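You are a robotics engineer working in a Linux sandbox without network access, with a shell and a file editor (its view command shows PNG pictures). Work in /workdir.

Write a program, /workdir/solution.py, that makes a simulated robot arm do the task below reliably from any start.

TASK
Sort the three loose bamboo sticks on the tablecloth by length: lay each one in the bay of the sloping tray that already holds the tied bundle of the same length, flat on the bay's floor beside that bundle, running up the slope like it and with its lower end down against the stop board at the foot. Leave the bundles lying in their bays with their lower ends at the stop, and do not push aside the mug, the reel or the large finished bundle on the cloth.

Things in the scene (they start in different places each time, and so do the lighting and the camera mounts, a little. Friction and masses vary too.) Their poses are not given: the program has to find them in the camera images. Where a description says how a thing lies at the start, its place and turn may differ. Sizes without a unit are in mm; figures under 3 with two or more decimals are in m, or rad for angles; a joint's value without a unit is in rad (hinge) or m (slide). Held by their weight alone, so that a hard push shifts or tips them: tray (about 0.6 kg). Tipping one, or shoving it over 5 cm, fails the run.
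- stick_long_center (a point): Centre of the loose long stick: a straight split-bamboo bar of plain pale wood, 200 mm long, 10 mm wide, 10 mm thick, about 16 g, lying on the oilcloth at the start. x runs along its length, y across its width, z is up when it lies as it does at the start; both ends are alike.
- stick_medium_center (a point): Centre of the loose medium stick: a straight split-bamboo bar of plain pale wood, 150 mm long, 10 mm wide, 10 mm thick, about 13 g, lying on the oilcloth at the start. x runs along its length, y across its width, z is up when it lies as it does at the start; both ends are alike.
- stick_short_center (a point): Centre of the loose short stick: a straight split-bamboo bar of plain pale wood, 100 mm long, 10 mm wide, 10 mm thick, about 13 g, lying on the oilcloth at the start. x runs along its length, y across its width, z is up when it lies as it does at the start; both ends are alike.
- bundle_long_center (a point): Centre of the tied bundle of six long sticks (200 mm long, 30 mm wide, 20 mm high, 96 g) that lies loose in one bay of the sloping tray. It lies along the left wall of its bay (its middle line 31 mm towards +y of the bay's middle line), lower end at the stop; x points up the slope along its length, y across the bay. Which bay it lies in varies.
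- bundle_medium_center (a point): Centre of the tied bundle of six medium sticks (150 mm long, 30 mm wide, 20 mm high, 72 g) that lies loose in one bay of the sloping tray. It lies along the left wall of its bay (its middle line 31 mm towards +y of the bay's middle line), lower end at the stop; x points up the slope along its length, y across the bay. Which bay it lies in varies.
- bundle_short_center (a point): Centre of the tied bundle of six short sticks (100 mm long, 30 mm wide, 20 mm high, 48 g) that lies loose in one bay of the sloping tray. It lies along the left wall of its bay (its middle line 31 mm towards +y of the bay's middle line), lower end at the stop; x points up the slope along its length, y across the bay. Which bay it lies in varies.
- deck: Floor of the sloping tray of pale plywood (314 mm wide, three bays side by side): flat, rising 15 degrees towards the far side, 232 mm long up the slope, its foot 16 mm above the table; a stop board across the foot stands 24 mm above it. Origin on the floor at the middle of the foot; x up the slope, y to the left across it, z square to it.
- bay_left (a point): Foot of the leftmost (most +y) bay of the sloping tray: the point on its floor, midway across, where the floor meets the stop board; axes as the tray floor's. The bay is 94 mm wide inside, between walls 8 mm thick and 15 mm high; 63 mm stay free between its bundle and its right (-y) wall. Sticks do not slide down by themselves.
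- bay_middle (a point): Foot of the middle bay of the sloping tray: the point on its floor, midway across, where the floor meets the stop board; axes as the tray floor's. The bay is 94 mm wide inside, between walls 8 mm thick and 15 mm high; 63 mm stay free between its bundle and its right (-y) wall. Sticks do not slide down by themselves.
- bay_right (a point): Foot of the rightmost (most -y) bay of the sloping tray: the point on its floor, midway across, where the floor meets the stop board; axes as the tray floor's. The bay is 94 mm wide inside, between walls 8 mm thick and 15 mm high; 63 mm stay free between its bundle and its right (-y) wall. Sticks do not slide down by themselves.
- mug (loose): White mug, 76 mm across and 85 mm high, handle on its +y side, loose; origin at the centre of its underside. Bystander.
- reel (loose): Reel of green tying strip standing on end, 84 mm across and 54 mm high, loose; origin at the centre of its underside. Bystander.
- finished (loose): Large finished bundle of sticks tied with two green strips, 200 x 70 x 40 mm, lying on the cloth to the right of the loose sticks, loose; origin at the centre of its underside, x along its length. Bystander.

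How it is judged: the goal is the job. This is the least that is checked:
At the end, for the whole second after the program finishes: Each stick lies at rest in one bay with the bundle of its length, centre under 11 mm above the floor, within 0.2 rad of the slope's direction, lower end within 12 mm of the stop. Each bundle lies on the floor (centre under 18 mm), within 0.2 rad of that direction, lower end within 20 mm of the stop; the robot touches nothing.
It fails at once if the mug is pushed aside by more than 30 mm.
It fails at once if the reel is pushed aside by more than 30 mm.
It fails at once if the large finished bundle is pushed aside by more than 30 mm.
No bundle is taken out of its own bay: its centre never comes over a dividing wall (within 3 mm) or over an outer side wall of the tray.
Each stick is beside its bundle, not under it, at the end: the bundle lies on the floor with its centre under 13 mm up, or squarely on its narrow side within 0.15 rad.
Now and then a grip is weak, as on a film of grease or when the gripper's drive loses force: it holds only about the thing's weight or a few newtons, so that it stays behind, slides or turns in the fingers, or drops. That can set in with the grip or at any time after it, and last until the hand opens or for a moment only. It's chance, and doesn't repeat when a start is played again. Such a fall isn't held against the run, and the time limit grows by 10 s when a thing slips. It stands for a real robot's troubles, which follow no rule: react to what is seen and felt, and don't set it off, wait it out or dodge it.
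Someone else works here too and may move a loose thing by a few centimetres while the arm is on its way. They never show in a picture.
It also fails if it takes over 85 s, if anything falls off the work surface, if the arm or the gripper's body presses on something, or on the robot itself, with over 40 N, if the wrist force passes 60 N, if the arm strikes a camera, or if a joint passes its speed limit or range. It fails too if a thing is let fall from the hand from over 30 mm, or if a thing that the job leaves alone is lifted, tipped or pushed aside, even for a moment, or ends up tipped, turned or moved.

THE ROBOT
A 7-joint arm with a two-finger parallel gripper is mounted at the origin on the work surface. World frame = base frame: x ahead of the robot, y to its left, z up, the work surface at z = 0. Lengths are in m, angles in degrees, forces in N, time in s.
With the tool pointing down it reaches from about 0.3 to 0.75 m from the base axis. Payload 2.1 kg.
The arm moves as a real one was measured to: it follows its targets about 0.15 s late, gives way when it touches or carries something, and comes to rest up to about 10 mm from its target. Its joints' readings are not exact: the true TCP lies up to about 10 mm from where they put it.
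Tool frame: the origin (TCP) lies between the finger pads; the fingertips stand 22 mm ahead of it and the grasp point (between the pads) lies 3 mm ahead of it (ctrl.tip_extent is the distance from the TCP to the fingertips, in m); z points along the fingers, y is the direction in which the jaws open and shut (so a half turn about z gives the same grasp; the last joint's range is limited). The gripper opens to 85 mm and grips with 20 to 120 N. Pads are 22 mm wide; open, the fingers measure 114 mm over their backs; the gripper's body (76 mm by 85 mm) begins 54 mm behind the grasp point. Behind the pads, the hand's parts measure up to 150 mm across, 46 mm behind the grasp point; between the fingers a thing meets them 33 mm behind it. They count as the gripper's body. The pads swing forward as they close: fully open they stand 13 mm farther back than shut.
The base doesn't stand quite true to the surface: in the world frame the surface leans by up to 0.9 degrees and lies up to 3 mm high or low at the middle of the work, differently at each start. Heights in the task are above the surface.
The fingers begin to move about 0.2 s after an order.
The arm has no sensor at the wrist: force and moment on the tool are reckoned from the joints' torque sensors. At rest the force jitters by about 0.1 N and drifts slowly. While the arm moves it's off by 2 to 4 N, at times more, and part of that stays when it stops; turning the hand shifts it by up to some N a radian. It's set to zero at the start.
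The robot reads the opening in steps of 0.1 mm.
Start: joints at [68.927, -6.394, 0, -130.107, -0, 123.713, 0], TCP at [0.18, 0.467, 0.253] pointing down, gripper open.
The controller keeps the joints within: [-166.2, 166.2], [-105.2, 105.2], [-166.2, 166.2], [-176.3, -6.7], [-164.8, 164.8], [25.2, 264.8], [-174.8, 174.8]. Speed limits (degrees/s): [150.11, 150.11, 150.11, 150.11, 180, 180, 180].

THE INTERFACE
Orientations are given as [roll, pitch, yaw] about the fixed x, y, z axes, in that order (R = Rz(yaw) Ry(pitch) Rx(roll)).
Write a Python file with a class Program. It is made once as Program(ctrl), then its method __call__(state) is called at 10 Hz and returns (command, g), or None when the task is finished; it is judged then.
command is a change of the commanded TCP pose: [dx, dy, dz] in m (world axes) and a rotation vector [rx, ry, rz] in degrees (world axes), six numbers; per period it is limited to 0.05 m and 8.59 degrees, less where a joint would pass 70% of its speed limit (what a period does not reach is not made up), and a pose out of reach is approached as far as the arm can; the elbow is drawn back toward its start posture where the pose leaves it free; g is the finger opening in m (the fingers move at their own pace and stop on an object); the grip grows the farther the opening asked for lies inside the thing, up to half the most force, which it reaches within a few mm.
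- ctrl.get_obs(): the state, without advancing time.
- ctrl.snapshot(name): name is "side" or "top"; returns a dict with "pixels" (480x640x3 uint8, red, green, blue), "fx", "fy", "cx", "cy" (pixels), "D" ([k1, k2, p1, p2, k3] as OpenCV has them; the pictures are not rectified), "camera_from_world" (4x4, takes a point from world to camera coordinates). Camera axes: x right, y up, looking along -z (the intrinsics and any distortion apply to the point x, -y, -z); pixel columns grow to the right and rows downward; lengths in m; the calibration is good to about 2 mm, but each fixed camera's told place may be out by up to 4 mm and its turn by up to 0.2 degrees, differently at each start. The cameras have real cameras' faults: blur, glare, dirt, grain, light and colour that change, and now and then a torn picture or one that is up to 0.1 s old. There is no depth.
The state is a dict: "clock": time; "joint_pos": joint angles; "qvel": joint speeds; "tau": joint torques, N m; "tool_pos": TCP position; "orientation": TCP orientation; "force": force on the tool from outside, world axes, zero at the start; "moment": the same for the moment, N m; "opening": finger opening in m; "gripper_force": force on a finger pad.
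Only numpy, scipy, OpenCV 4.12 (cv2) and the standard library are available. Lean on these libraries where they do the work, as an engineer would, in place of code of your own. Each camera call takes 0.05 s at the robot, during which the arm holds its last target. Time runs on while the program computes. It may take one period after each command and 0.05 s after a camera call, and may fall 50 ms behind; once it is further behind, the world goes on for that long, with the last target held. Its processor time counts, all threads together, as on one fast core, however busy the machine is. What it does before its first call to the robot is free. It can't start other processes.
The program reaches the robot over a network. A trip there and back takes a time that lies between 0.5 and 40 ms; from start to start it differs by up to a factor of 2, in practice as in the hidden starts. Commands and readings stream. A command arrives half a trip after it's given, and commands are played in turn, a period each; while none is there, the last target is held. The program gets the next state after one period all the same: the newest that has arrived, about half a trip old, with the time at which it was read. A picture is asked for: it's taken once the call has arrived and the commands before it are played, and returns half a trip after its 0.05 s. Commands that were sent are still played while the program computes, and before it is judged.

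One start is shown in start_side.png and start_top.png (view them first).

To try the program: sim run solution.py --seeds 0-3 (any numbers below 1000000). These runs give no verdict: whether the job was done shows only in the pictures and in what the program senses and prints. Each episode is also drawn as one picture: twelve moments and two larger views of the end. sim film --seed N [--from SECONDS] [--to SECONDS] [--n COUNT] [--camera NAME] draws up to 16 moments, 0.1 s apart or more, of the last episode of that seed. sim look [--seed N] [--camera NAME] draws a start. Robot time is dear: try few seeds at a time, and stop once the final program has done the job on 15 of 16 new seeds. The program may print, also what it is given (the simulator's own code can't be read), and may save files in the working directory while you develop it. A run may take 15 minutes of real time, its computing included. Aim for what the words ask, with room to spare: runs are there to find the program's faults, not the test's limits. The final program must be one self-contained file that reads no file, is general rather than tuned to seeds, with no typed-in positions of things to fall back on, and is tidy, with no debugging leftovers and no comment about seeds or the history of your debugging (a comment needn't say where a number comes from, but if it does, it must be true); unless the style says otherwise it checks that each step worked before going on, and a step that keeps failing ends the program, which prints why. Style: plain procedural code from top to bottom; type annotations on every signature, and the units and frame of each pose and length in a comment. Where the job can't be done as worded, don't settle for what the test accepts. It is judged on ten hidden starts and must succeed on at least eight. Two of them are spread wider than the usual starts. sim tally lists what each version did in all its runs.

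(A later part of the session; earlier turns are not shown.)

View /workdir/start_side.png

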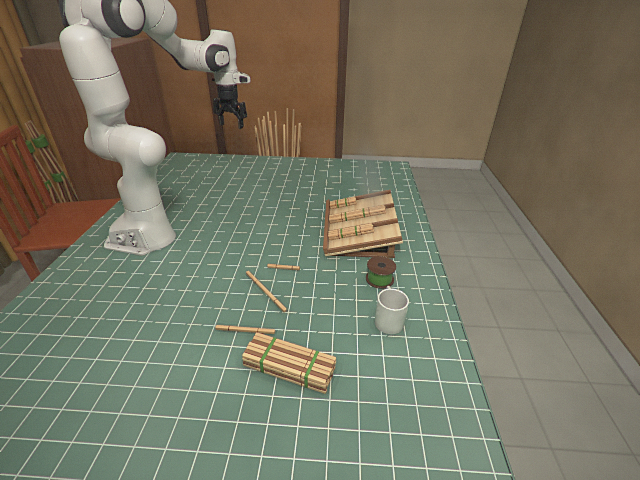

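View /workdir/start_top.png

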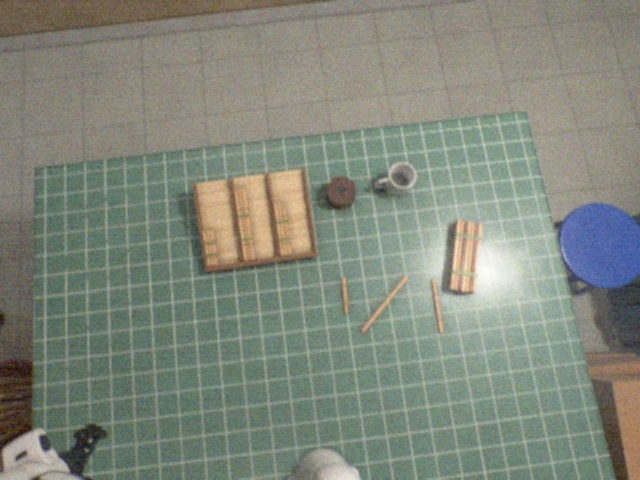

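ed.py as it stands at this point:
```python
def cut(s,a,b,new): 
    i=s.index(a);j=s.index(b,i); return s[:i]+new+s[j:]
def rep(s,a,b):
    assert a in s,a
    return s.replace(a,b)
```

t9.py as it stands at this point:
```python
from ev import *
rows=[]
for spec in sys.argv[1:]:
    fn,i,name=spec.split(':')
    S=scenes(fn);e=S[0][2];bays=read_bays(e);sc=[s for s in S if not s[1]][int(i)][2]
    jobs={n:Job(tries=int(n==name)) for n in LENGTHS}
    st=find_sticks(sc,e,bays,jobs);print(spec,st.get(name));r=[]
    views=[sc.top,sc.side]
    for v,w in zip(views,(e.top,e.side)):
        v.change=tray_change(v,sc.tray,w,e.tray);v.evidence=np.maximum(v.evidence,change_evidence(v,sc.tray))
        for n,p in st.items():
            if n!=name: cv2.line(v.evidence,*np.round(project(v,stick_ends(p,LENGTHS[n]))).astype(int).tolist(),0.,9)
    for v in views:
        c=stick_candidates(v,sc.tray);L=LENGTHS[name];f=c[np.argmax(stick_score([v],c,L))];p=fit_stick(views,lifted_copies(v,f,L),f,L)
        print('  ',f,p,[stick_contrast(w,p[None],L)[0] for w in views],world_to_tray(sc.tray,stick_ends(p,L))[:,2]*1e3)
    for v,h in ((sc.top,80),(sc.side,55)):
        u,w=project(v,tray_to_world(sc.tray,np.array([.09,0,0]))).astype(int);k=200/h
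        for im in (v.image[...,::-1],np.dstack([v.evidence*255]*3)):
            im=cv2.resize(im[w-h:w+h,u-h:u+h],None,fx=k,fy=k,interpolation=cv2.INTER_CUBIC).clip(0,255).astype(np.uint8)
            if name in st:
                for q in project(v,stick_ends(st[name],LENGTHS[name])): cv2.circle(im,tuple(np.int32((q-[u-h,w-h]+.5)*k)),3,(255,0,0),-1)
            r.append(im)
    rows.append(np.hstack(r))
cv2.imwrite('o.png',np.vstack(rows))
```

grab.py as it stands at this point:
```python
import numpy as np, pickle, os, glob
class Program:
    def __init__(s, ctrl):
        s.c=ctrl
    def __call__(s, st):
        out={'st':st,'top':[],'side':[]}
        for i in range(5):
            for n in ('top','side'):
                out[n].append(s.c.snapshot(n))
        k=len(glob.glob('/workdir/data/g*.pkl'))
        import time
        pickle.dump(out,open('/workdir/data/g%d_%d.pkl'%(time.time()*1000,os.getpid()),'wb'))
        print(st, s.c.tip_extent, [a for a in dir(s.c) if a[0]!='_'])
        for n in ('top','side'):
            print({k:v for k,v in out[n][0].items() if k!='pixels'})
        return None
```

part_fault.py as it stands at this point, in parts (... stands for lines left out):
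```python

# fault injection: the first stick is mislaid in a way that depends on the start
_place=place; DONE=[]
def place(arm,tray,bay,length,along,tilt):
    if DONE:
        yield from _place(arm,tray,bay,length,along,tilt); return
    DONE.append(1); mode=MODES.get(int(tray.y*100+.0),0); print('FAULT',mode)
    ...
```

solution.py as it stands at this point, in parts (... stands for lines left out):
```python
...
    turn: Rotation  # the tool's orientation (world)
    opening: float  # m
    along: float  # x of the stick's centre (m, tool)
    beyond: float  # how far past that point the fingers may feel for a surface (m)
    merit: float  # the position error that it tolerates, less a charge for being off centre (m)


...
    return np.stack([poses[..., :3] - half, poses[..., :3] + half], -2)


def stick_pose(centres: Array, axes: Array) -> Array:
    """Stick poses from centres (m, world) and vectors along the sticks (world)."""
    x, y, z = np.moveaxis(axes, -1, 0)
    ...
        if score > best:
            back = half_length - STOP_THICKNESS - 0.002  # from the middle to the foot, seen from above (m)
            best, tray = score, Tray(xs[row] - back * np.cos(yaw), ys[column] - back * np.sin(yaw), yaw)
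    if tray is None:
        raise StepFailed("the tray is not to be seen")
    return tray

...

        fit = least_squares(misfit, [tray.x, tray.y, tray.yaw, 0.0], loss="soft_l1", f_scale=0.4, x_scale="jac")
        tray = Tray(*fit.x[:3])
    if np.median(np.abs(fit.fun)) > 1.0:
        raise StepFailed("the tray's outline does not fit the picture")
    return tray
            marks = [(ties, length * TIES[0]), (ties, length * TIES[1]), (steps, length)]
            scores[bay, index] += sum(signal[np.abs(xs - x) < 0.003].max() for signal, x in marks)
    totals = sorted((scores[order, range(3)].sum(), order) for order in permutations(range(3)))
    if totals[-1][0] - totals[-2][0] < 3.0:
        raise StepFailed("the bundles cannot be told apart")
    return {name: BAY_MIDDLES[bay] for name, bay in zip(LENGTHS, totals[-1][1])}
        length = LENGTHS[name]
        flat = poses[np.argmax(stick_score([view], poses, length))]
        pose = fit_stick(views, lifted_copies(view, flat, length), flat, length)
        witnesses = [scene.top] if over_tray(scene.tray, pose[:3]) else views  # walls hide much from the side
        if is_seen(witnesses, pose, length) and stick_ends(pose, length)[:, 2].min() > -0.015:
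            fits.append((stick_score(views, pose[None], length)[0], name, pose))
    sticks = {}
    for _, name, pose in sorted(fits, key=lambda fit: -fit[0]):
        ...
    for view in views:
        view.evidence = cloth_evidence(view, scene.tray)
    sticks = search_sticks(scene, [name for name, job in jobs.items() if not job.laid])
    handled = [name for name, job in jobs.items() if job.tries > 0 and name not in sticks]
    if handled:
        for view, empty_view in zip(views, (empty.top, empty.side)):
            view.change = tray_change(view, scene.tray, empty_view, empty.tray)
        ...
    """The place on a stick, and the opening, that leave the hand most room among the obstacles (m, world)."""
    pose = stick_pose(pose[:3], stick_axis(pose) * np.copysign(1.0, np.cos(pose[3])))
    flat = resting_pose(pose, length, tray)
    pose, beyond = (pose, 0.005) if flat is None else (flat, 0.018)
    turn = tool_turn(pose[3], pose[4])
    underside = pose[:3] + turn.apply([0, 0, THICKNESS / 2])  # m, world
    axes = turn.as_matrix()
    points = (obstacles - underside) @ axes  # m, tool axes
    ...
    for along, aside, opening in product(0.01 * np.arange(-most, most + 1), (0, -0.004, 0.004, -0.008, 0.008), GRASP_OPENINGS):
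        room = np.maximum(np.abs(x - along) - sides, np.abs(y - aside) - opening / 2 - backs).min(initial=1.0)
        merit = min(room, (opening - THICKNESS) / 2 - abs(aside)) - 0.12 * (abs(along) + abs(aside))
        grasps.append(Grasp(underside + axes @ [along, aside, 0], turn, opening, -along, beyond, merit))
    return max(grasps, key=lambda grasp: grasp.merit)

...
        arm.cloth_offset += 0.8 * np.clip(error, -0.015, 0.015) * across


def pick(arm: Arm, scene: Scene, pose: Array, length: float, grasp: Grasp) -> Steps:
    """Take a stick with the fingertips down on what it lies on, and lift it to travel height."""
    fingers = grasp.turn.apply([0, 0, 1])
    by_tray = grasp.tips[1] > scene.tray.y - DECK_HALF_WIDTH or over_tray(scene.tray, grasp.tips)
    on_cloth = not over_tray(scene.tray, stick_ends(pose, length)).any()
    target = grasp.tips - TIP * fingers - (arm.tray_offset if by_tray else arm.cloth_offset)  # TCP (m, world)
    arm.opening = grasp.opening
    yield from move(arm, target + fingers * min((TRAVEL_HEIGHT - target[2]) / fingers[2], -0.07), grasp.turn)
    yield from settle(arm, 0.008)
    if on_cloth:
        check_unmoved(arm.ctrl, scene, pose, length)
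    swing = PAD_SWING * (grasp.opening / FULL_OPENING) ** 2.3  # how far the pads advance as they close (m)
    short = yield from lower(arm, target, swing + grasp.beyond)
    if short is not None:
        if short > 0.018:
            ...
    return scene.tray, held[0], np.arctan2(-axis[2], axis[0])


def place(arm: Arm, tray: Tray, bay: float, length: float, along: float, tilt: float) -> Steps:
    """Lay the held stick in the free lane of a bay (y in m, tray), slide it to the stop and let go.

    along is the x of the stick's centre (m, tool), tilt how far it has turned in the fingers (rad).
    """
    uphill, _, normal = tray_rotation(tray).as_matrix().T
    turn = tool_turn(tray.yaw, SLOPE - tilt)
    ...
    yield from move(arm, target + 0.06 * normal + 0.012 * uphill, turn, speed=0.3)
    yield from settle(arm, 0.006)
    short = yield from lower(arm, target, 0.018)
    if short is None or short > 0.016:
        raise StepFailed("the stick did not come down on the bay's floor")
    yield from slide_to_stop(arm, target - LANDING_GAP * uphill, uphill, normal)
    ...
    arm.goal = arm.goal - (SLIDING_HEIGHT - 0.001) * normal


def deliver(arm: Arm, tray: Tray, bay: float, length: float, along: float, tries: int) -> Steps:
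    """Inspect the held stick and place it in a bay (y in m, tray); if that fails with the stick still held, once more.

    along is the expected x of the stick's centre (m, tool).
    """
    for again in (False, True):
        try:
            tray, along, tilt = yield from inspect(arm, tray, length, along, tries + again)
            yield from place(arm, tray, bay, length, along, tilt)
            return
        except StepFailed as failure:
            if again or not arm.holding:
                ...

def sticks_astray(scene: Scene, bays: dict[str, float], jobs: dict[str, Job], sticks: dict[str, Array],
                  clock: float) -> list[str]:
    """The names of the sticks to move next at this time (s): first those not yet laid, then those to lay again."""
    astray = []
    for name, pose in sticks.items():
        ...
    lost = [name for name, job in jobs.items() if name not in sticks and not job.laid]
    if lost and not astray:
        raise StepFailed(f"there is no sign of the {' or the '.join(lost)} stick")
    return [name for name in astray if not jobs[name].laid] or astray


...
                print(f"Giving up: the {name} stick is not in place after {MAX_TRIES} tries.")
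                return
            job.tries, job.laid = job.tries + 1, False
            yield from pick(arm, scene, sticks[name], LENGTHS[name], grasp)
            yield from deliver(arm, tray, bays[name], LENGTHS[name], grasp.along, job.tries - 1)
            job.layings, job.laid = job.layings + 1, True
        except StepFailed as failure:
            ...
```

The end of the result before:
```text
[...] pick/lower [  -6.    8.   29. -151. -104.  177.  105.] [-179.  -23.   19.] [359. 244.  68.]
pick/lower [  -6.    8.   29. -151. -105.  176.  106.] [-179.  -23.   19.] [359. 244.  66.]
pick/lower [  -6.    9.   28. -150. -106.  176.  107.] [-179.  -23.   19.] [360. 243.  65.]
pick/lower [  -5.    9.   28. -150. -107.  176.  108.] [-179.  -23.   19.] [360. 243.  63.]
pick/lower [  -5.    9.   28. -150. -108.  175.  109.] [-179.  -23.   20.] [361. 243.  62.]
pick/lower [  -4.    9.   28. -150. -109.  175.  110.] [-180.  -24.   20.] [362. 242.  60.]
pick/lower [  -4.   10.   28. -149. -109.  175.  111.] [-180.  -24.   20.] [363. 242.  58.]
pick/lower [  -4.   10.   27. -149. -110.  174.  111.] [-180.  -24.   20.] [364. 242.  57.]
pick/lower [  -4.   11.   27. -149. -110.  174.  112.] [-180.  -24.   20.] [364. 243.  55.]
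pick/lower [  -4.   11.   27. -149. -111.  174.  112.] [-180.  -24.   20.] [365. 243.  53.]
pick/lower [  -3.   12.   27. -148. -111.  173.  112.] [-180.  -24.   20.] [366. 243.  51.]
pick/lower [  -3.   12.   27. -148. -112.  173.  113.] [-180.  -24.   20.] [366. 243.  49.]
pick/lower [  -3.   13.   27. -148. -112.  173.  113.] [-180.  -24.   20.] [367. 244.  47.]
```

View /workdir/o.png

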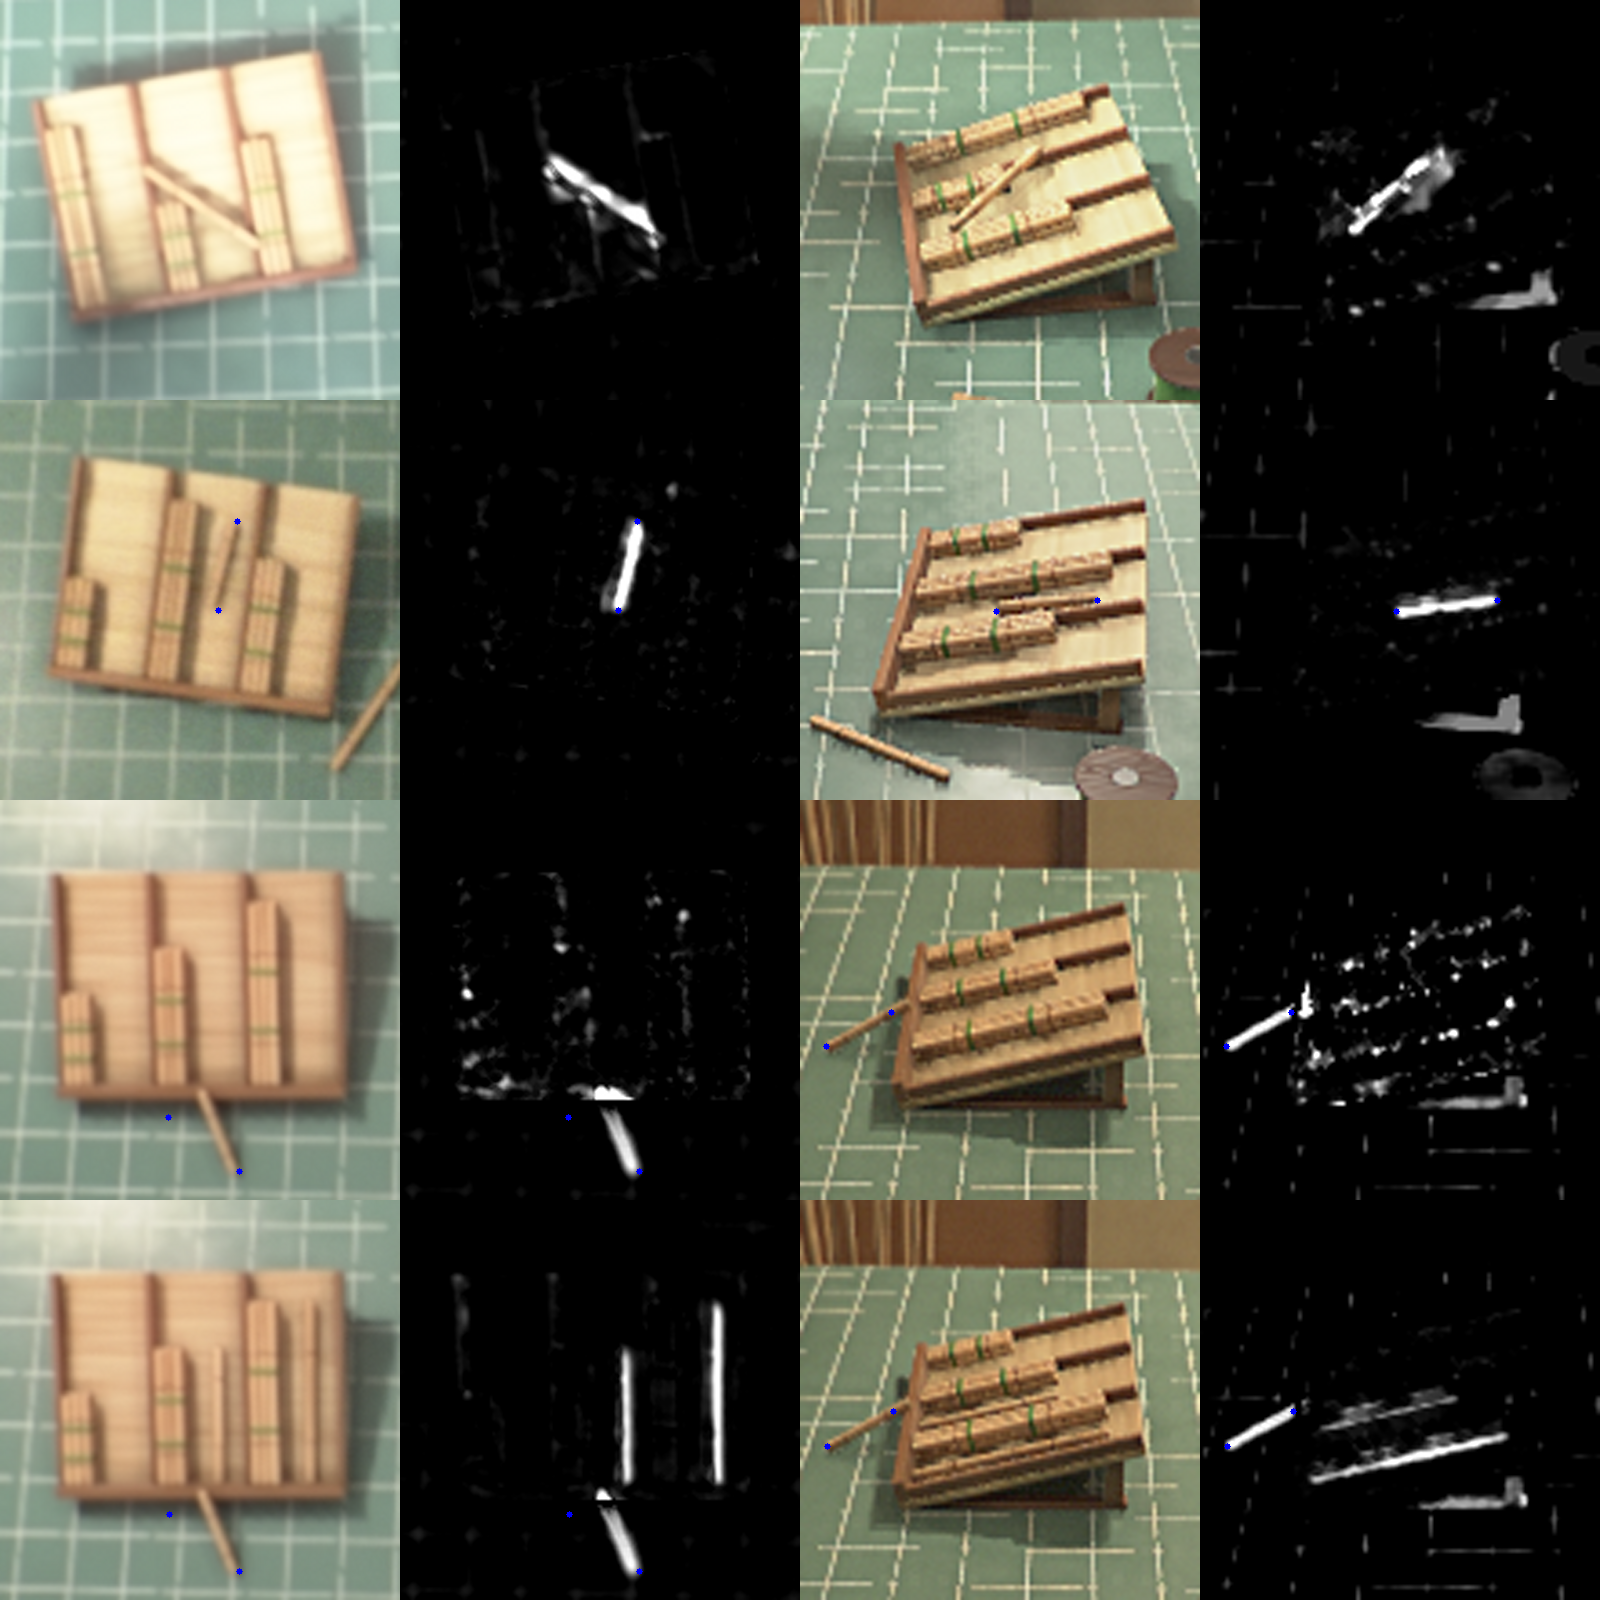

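```bash
cd /workdir; python3 - <<'E'
from ed import *
s=open('solution.py').read()
s=rep(s,'''        witnesses = [scene.top] if over_tray(scene.tray, pose[:3]) else views  # walls hide much from the side
        if is_seen(witnesses, pose, length) and stick_ends(pose, length)[:, 2].min() > -0.015:
''','''        if over_tray(scene.tray, pose[:3]):  # its ends may not show on the bundles, and walls hide much from the side
            seen = stick_contrast(scene.top, pose[None], length)[0, 0] > SEEN
        else:
            seen = is_seen(views, pose, length)
        if seen and stick_ends(pose, length)[:, 2].min() > -0.015:
''')
s=rep(s,'''    handled = [name for name, job in jobs.items() if job.tries > 0 and name not in sticks]
''','''    sticks = {name: pose for name, pose in sticks.items()
              if jobs[name].tries == 0 or not touches_tray(scene.tray, pose, LENGTHS[name])}
    handled = [name for name, job in jobs.items() if job.tries > 0 and name not in sticks]
''')
s=rep(s,'def stick_pose(','''def touches_tray(tray: Tray, pose: Array, length: float) -> bool:
    """Whether a stick of this length (m) lies on the tray, or so near that it may lean on it."""
    return bool(over_tray(tray, np.linspace(*stick_ends(pose, length), 9), margin=0.02).any())


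def stick_pose(''')
s=rep(s,"on_cloth = not over_tray(scene.tray, stick_ends(pose, length)).any()","on_cloth = not touches_tray(scene.tray, pose, length)")
s=rep(s,'''    return [name for name in astray if not jobs[name].laid] or astray''','''    unlaid = [name for name in astray if not jobs[name].laid]
    in_the_way = [name for name in unlaid if jobs[name].tries and touches_tray(scene.tray, sticks[name], LENGTHS[name])]
    return in_the_way or unlaid or astray''').replace("at this time (s): first those not yet laid, then those to lay again.","at this time (s): any dropped on the tray, else the loose, else the mislaid.")
s=rep(s,'''    pose, beyond = (pose, 0.005) if flat is None else (flat, 0.018)
    turn = tool_turn(pose[3], pose[4])
''','''    pose = pose if flat is None else flat
    turn = tool_turn(pose[3], np.clip(pose[4], -SLOPE, SLOPE))
''')
s=rep(s,"Grasp(underside + axes @ [along, aside, 0], turn, opening, -along, beyond, merit)","Grasp(underside + axes @ [along, aside, 0], turn, opening, -along, flat is not None, merit)")
s=cut(s,"    beyond: float  #","    merit: float","    flat: bool  # whether the stick lies on a surface that the fingertips can feel for\n")
s=rep(s,"swing + grasp.beyond)","swing + (0.018 if grasp.flat else 0.010))")
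s=rep(s,"length: float, grasp: Grasp) -> Steps:\n    \"\"\"Take a stick","length: float, grasp: Grasp, first_try: bool) -> Steps:\n    \"\"\"Take a stick")
s=rep(s,"    if on_cloth:\n        check_unmoved","    if on_cloth and first_try:\n        check_unmoved")
s=rep(s,"LENGTHS[name], grasp)\n","LENGTHS[name], grasp, job.tries == 1)\n")
s=rep(s,"LENGTHS[name], grasp.along, job.tries - 1)","LENGTHS[name], grasp, job.tries - 1)")
s=cut(s,"def deliver(","    for again in",'''def deliver(arm: Arm, tray: Tray, bay: float, length: float, grasp: Grasp, tries: int) -> Steps:
    """Inspect the held stick and place it in a bay (y in m, tray); if that fails with it still held, once more."""
    along = grasp.along
    leeway = 0.016 if grasp.flat else 0.024  # m; a raised stick is gripped deeper, so the fingertips land before it
''')
s=rep(s,"place(arm, tray, bay, length, along, tilt)\n","place(arm, tray, bay, length, along, tilt, leeway)\n")
s=rep(s,"along: float, tilt: float) -> Steps","along: float, tilt: float, leeway: float) -> Steps")
s=rep(s,"how far it has turned in the fingers (rad).\n","how far it has turned in the fingers (rad), and\n    leeway how far above the floor the first contact may come (m).\n")
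s=rep(s,"short is None or short > 0.016","short is None or short > leeway")
open('solution.py','w').write(s)
f=open('part_fault.py').read().replace('along,tilt)','along,tilt,leeway)');open('part_fault.py','w').write(f)
E
python3 t9.py data/r_503_179.pkl:1:medium data/r_584_161.pkl:1:short data/r_438_270.pkl:1:short | grep data
sed -i 's/range(5)/range(3)/; /print(/d; /for n in (.top.,.side.):$/{n;}' grab.py; cat > grab.py <<'E'
import pickle, os, time
class Program:
    def __init__(s, ctrl): s.c=ctrl
    def __call__(s, st):
        out={n:[s.c.snapshot(n) for i in range(3)] for n in ('top','side')}
        fn='/workdir/data/h%d_%d.pkl'%(time.time()*1000,os.getpid()); pickle.dump(out,open(fn,'wb')); print(fn)
E
sim run grab.py --seeds 100-139 | grep -E '^seed|pkl' | paste - - | awk '{print $2,$NF}' > hmap.txt; wc -l hmap.txt
cat > t10.py <<'E'
import pickle
src=open('solution.py').read().replace("    if totals[-1][0] - totals","    DB['bay']=totals[-1][0]-totals[-2][0]\n    if totals[-1][0] - totals").replace("    if np.median(np.abs(fit.fun))","    DB['res']=np.median(np.abs(fit.fun));DB['blur']=fit.x[3]\n    if np.median(np.abs(fit.fun))").replace("    if tray is None:\n","    DB['match']=best\n    if tray is None:\n")
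DB={};exec(src);np.set_printoptions(precision=2,suppress=True,linewidth=200)
class C:
    def __init__(s,g): s.g=g;s.i=0
    def snapshot(s,n): s.i+=1; return s.g[n][s.i%3]
ims=[]
for line in open('hmap.txt'):
    seed,fn=line.split();g=pickle.load(open(fn,'rb'));DB.clear()
    im=take_view(C(g),'top').image[...,::-1].astype(np.uint8).copy()
    try:
        sc=take_scene(C(g));bays=read_bays(sc);st=find_sticks(sc,sc,bays,{n:Job() for n in LENGTHS})
        gs={n:choose_grasp(sc,bays,st,[n])[1] for n in st}
        print(seed,np.array([sc.tray.x,sc.tray.y,sc.tray.yaw]),{k:round(float(v),2) for k,v in DB.items()},len(st),'merit',[int(x.merit*1e3) for x in gs.values()],'flat',all(x.flat for x in gs.values()),'minc',np.min([[stick_contrast(v,p[None],LENGTHS[n])[0,0] for v in (sc.top,sc.side)] for n,p in st.items()],0))
        P=lambda p:tuple(np.int32(project(sc.top,p)+.5))
        for q in outline_pixels(sc.top,sc.tray).mean(2).reshape(-1,2): cv2.circle(im,tuple(np.int32(q+.5)),1,(0,0,255),-1)
        for n,b in bays.items(): cv2.circle(im,P(tray_to_world(sc.tray,np.array([LENGTHS[n],b+.031,.02]))),2,(255,0,0),-1)
        for n,p in st.items():
            for q in stick_ends(p,LENGTHS[n]): cv2.circle(im,P(q),2,(255,0,0),-1)
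            gr=gs[n];d=gr.turn.apply([0,gr.opening/2,0]);cv2.line(im,P(gr.tips+d),P(gr.tips-d),(0,0,0),1)
    except StepFailed as e: print(seed,'FAIL',e,DB)
    im=im[140:380,120:510];cv2.putText(im,seed,(3,14),0,.5,(0,0,255),2);ims.append(im)
cv2.imwrite('o.png',np.vstack([np.hstack(ims[i:i+5]) for i in range(0,40,5)]))
E
python3 t10.py
```

View /workdir/o.png

```text
data/r_503_179.pkl:1:medium [0.58 0.17 0.07 0.97 0.13]
data/r_584_161.pkl:1:short [ 0.71  0.12  0.06 -0.2   0.26]
data/r_438_270.pkl:1:short [ 0.37  0.27  0.01  0.97 -0.02]
40 hmap.txt
100: [ 0.58  0.1  -0.14] {'match': 0.64, 'res': 0.32, 'blur': 0.48, 'bay': 28.14} 3 merit [19, 14, 22] flat True minc [0.9  0.99]
101: [0.52 0.26 0.03] {'match': 0.64, 'res': 0.12, 'blur': 0.25, 'bay': 25.53} 3 merit [22, 22, 22] flat True minc [0.89 0.99]
102: [ 0.54  0.16 -0.06] {'match': 0.63, 'res': 0.12, 'blur': 0.67, 'bay': 22.43} 3 merit [8, 22, 12] flat True minc [0.78 0.95]
103: [0.44 0.18 0.11] {'match': 0.48, 'res': 0.25, 'blur': 0.57, 'bay': 23.04} 3 merit [22, 22, 22] flat True minc [0.78 0.94]
104: [ 0.47  0.18 -0.11] {'match': 0.66, 'res': 0.07, 'blur': 0.32, 'bay': 23.38} 3 merit [22, 15, 22] flat True minc [0.85 0.3 ]
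105: [ 0.44  0.33 -0.  ] {'match': 0.65, 'res': 0.22, 'blur': 0.34, 'bay': 25.71} 3 merit [22, 22, 20] flat True minc [0.85 0.92]
106: [ 0.5   0.19 -0.02] {'match': 0.64, 'res': 0.13, 'blur': 0.44, 'bay': 28.88} 3 merit [22, 22, 22] flat True minc [0.87 0.8 ]
107: [0.51 0.2  0.07] {'match': 0.66, 'res': 0.3, 'blur': 0.01, 'bay': 29.81} 3 merit [22, 20, 22] flat True minc [0.83 0.86]
108: [ 0.43  0.17 -0.04] {'match': 0.7, 'res': 0.26, 'blur': 0.17, 'bay': 28.5} 3 merit [15, 12, 16] flat True minc [0.85 0.91]
109: [ 0.52  0.15 -0.05] {'match': 0.66, 'res': 0.24, 'blur': 0.38, 'bay': 26.88} 3 merit [13, 19, 20] flat False minc [0.86 0.93]
110: [0.53 0.22 0.  ] {'match': 0.62, 'res': 0.17, 'blur': 0.42, 'bay': 24.47} 3 merit [20, 22, 22] flat True minc [0.76 0.99]
111: [0.54 0.24 0.05] {'match': 0.6, 'res': 0.05, 'blur': 0.44, 'bay': 25.78} 3 merit [22, 22, 16] flat True minc [0.86 0.97]
112: [ 0.49  0.23 -0.14] {'match': 0.63, 'res': 0.2, 'blur': 0.06, 'bay': 28.63} 3 merit [20, 22, 22] flat True minc [0.83 0.92]
113: [0.52 0.2  0.03] {'match': 0.67, 'res': 0.1, 'blur': 0.59, 'bay': 28.89} 3 merit [22, 22, 8] flat True minc [0.85 0.99]
114: [0.51 0.25 0.07] {'match': 0.61, 'res': 0.38, 'blur': -0.32, 'bay': 32.97} 3 merit [22, 22, 22] flat True minc [0.84 0.96]
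115: [0.47 0.3  0.1 ] {'match': 0.71, 'res': 0.23, 'blur': 0.02, 'bay': 27.63} 3 merit [22, 22, 22] flat True minc [0.84 0.93]
116: [0.55 0.19 0.13] {'match': 0.35, 'res': 0.14, 'blur': 0.79, 'bay': 27.63} 3 merit [22, 22, 22] flat True minc [0.43 0.87]
117: [ 0.45  0.13 -0.05] {'match': 0.71, 'res': 0.08, 'blur': 0.47, 'bay': 26.31} 3 merit [22, 22, 22] flat True minc [0.85 0.93]
118: [ 0.54  0.2  -0.09] {'match': 0.48, 'res': 0.3, 'blur': 1.3, 'bay': 28.06} 3 merit [22, 22, 22] flat True minc [0.79 0.86]
119: [ 0.52  0.24 -0.11] {'match': 0.65, 'res': 0.26, 'blur': 0.62, 'bay': 27.76} 3 merit [22, 22, 19] flat True minc [0.62 0.93]
120: [0.43 0.26 0.05] {'match': 0.71, 'res': 0.17, 'blur': 0.06, 'bay': 30.6} 3 merit [18, 22, 22] flat True minc [0.64 0.97]
121: [0.45 0.2  0.02] {'match': 0.7, 'res': 0.14, 'blur': 0.23, 'bay': 28.37} 3 merit [22, 22, 22] flat True minc [0.8  0.91]
122: [ 0.52  0.21 -0.09] {'match': 0.61, 'res': 0.13, 'blur': 0.06, 'bay': 30.89} 3 merit [22, 20, 22] flat True minc [0.87 0.98]
123: [ 0.46  0.25 -0.09] {'match': 0.62, 'res': 0.21, 'blur': 0.35, 'bay': 28.36} 3 merit [22, 21, 22] flat True minc [0.65 0.97]
124: [0.51 0.12 0.07] {'match': 0.71, 'res': 0.07, 'blur': 0.36, 'bay': 29.06} 3 merit [17, 22, 20] flat True minc [0.89 0.97]
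125: [ 0.41  0.26 -0.09] {'match': 0.73, 'res': 0.2, 'blur': 0.24, 'bay': 29.61} 3 merit [22, 9, 22] flat True minc [0.73 0.82]
126: [0.54 0.2  0.15] {'match': 0.64, 'res': 0.4, 'blur': 0.4, 'bay': 26.77} 2 merit [22, 22] flat True minc [0.75 1.  ]
127: [0.47 0.13 0.12] {'match': 0.71, 'res': 0.15, 'blur': 0.25, 'bay': 28.26} 3 merit [22, 19, 22] flat True minc [0.9  0.99]
128: [ 0.41  0.28 -0.02] {'match': 0.63, 'res': 0.21, 'blur': 0.65, 'bay': 25.92} 3 merit [14, 19, 22] flat True minc [0.84 0.95]
129: [0.42 0.15 0.12] {'match': 0.51, 'res': 0.06, 'blur': 0.72, 'bay': 30.91} 3 merit [22, 8, 19] flat True minc [0.8  0.98]
130: [ 0.55  0.12 -0.03] {'match': 0.62, 'res': 0.14, 'blur': 0.7, 'bay': 29.22} 3 merit [22, 22, 22] flat True minc [0.6  0.71]
131: [ 0.48  0.28 -0.11] {'match': 0.65, 'res': 0.2, 'blur': 0.23, 'bay': 30.4} 3 merit [22, 22, 22] flat True minc [0.83 0.84]
132: [0.54 0.18 0.11] {'match': 0.57, 'res': 0.36, 'blur': 0.65, 'bay': 29.99} 3 merit [22, 6, 9] flat True minc [0.84 0.66]
133: [0.47 0.29 0.02] {'match': 0.69, 'res': 0.16, 'blur': 0.25, 'bay': 29.69} 3 merit [22, 22, 22] flat True minc [0.85 0.59]
134: [0.48 0.16 0.08] {'match': 0.66, 'res': 0.14, 'blur': 0.34, 'bay': 26.81} 3 merit [22, 22, 21] flat True minc [0.82 0.93]
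135: [0.51 0.19 0.15] {'match': 0.64, 'res': 0.27, 'blur': 0.28, 'bay': 31.27} 3 merit [18, 22, 22] flat False minc [0.85 0.86]
136: [ 0.48  0.27 -0.04] {'match': 0.65, 'res': 0.07, 'blur': 0.66, 'bay': 28.24} 3 merit [22, 22, 22] flat True minc [0.78 0.9 ]
137: [0.41 0.26 0.04] {'match': 0.69, 'res': 0.24, 'blur': 0.17, 'bay': 25.79} 3 merit [18, 18, 22] flat True minc [0.84 0.99]
138: [0.57 0.16 0.13] {'match': 0.61, 'res': 0.11, 'blur': 0.2, 'bay': 28.71} 3 merit [13, 7, -1] flat True minc [0.83 0.32]
139: [ 0.6   0.09 -0.13] {'match': 0.6, 'res': 0.05, 'blur': 0.29, 'bay': 28.04} 3 merit [18, 22, 22] flat True minc [0.87 0.97]
```

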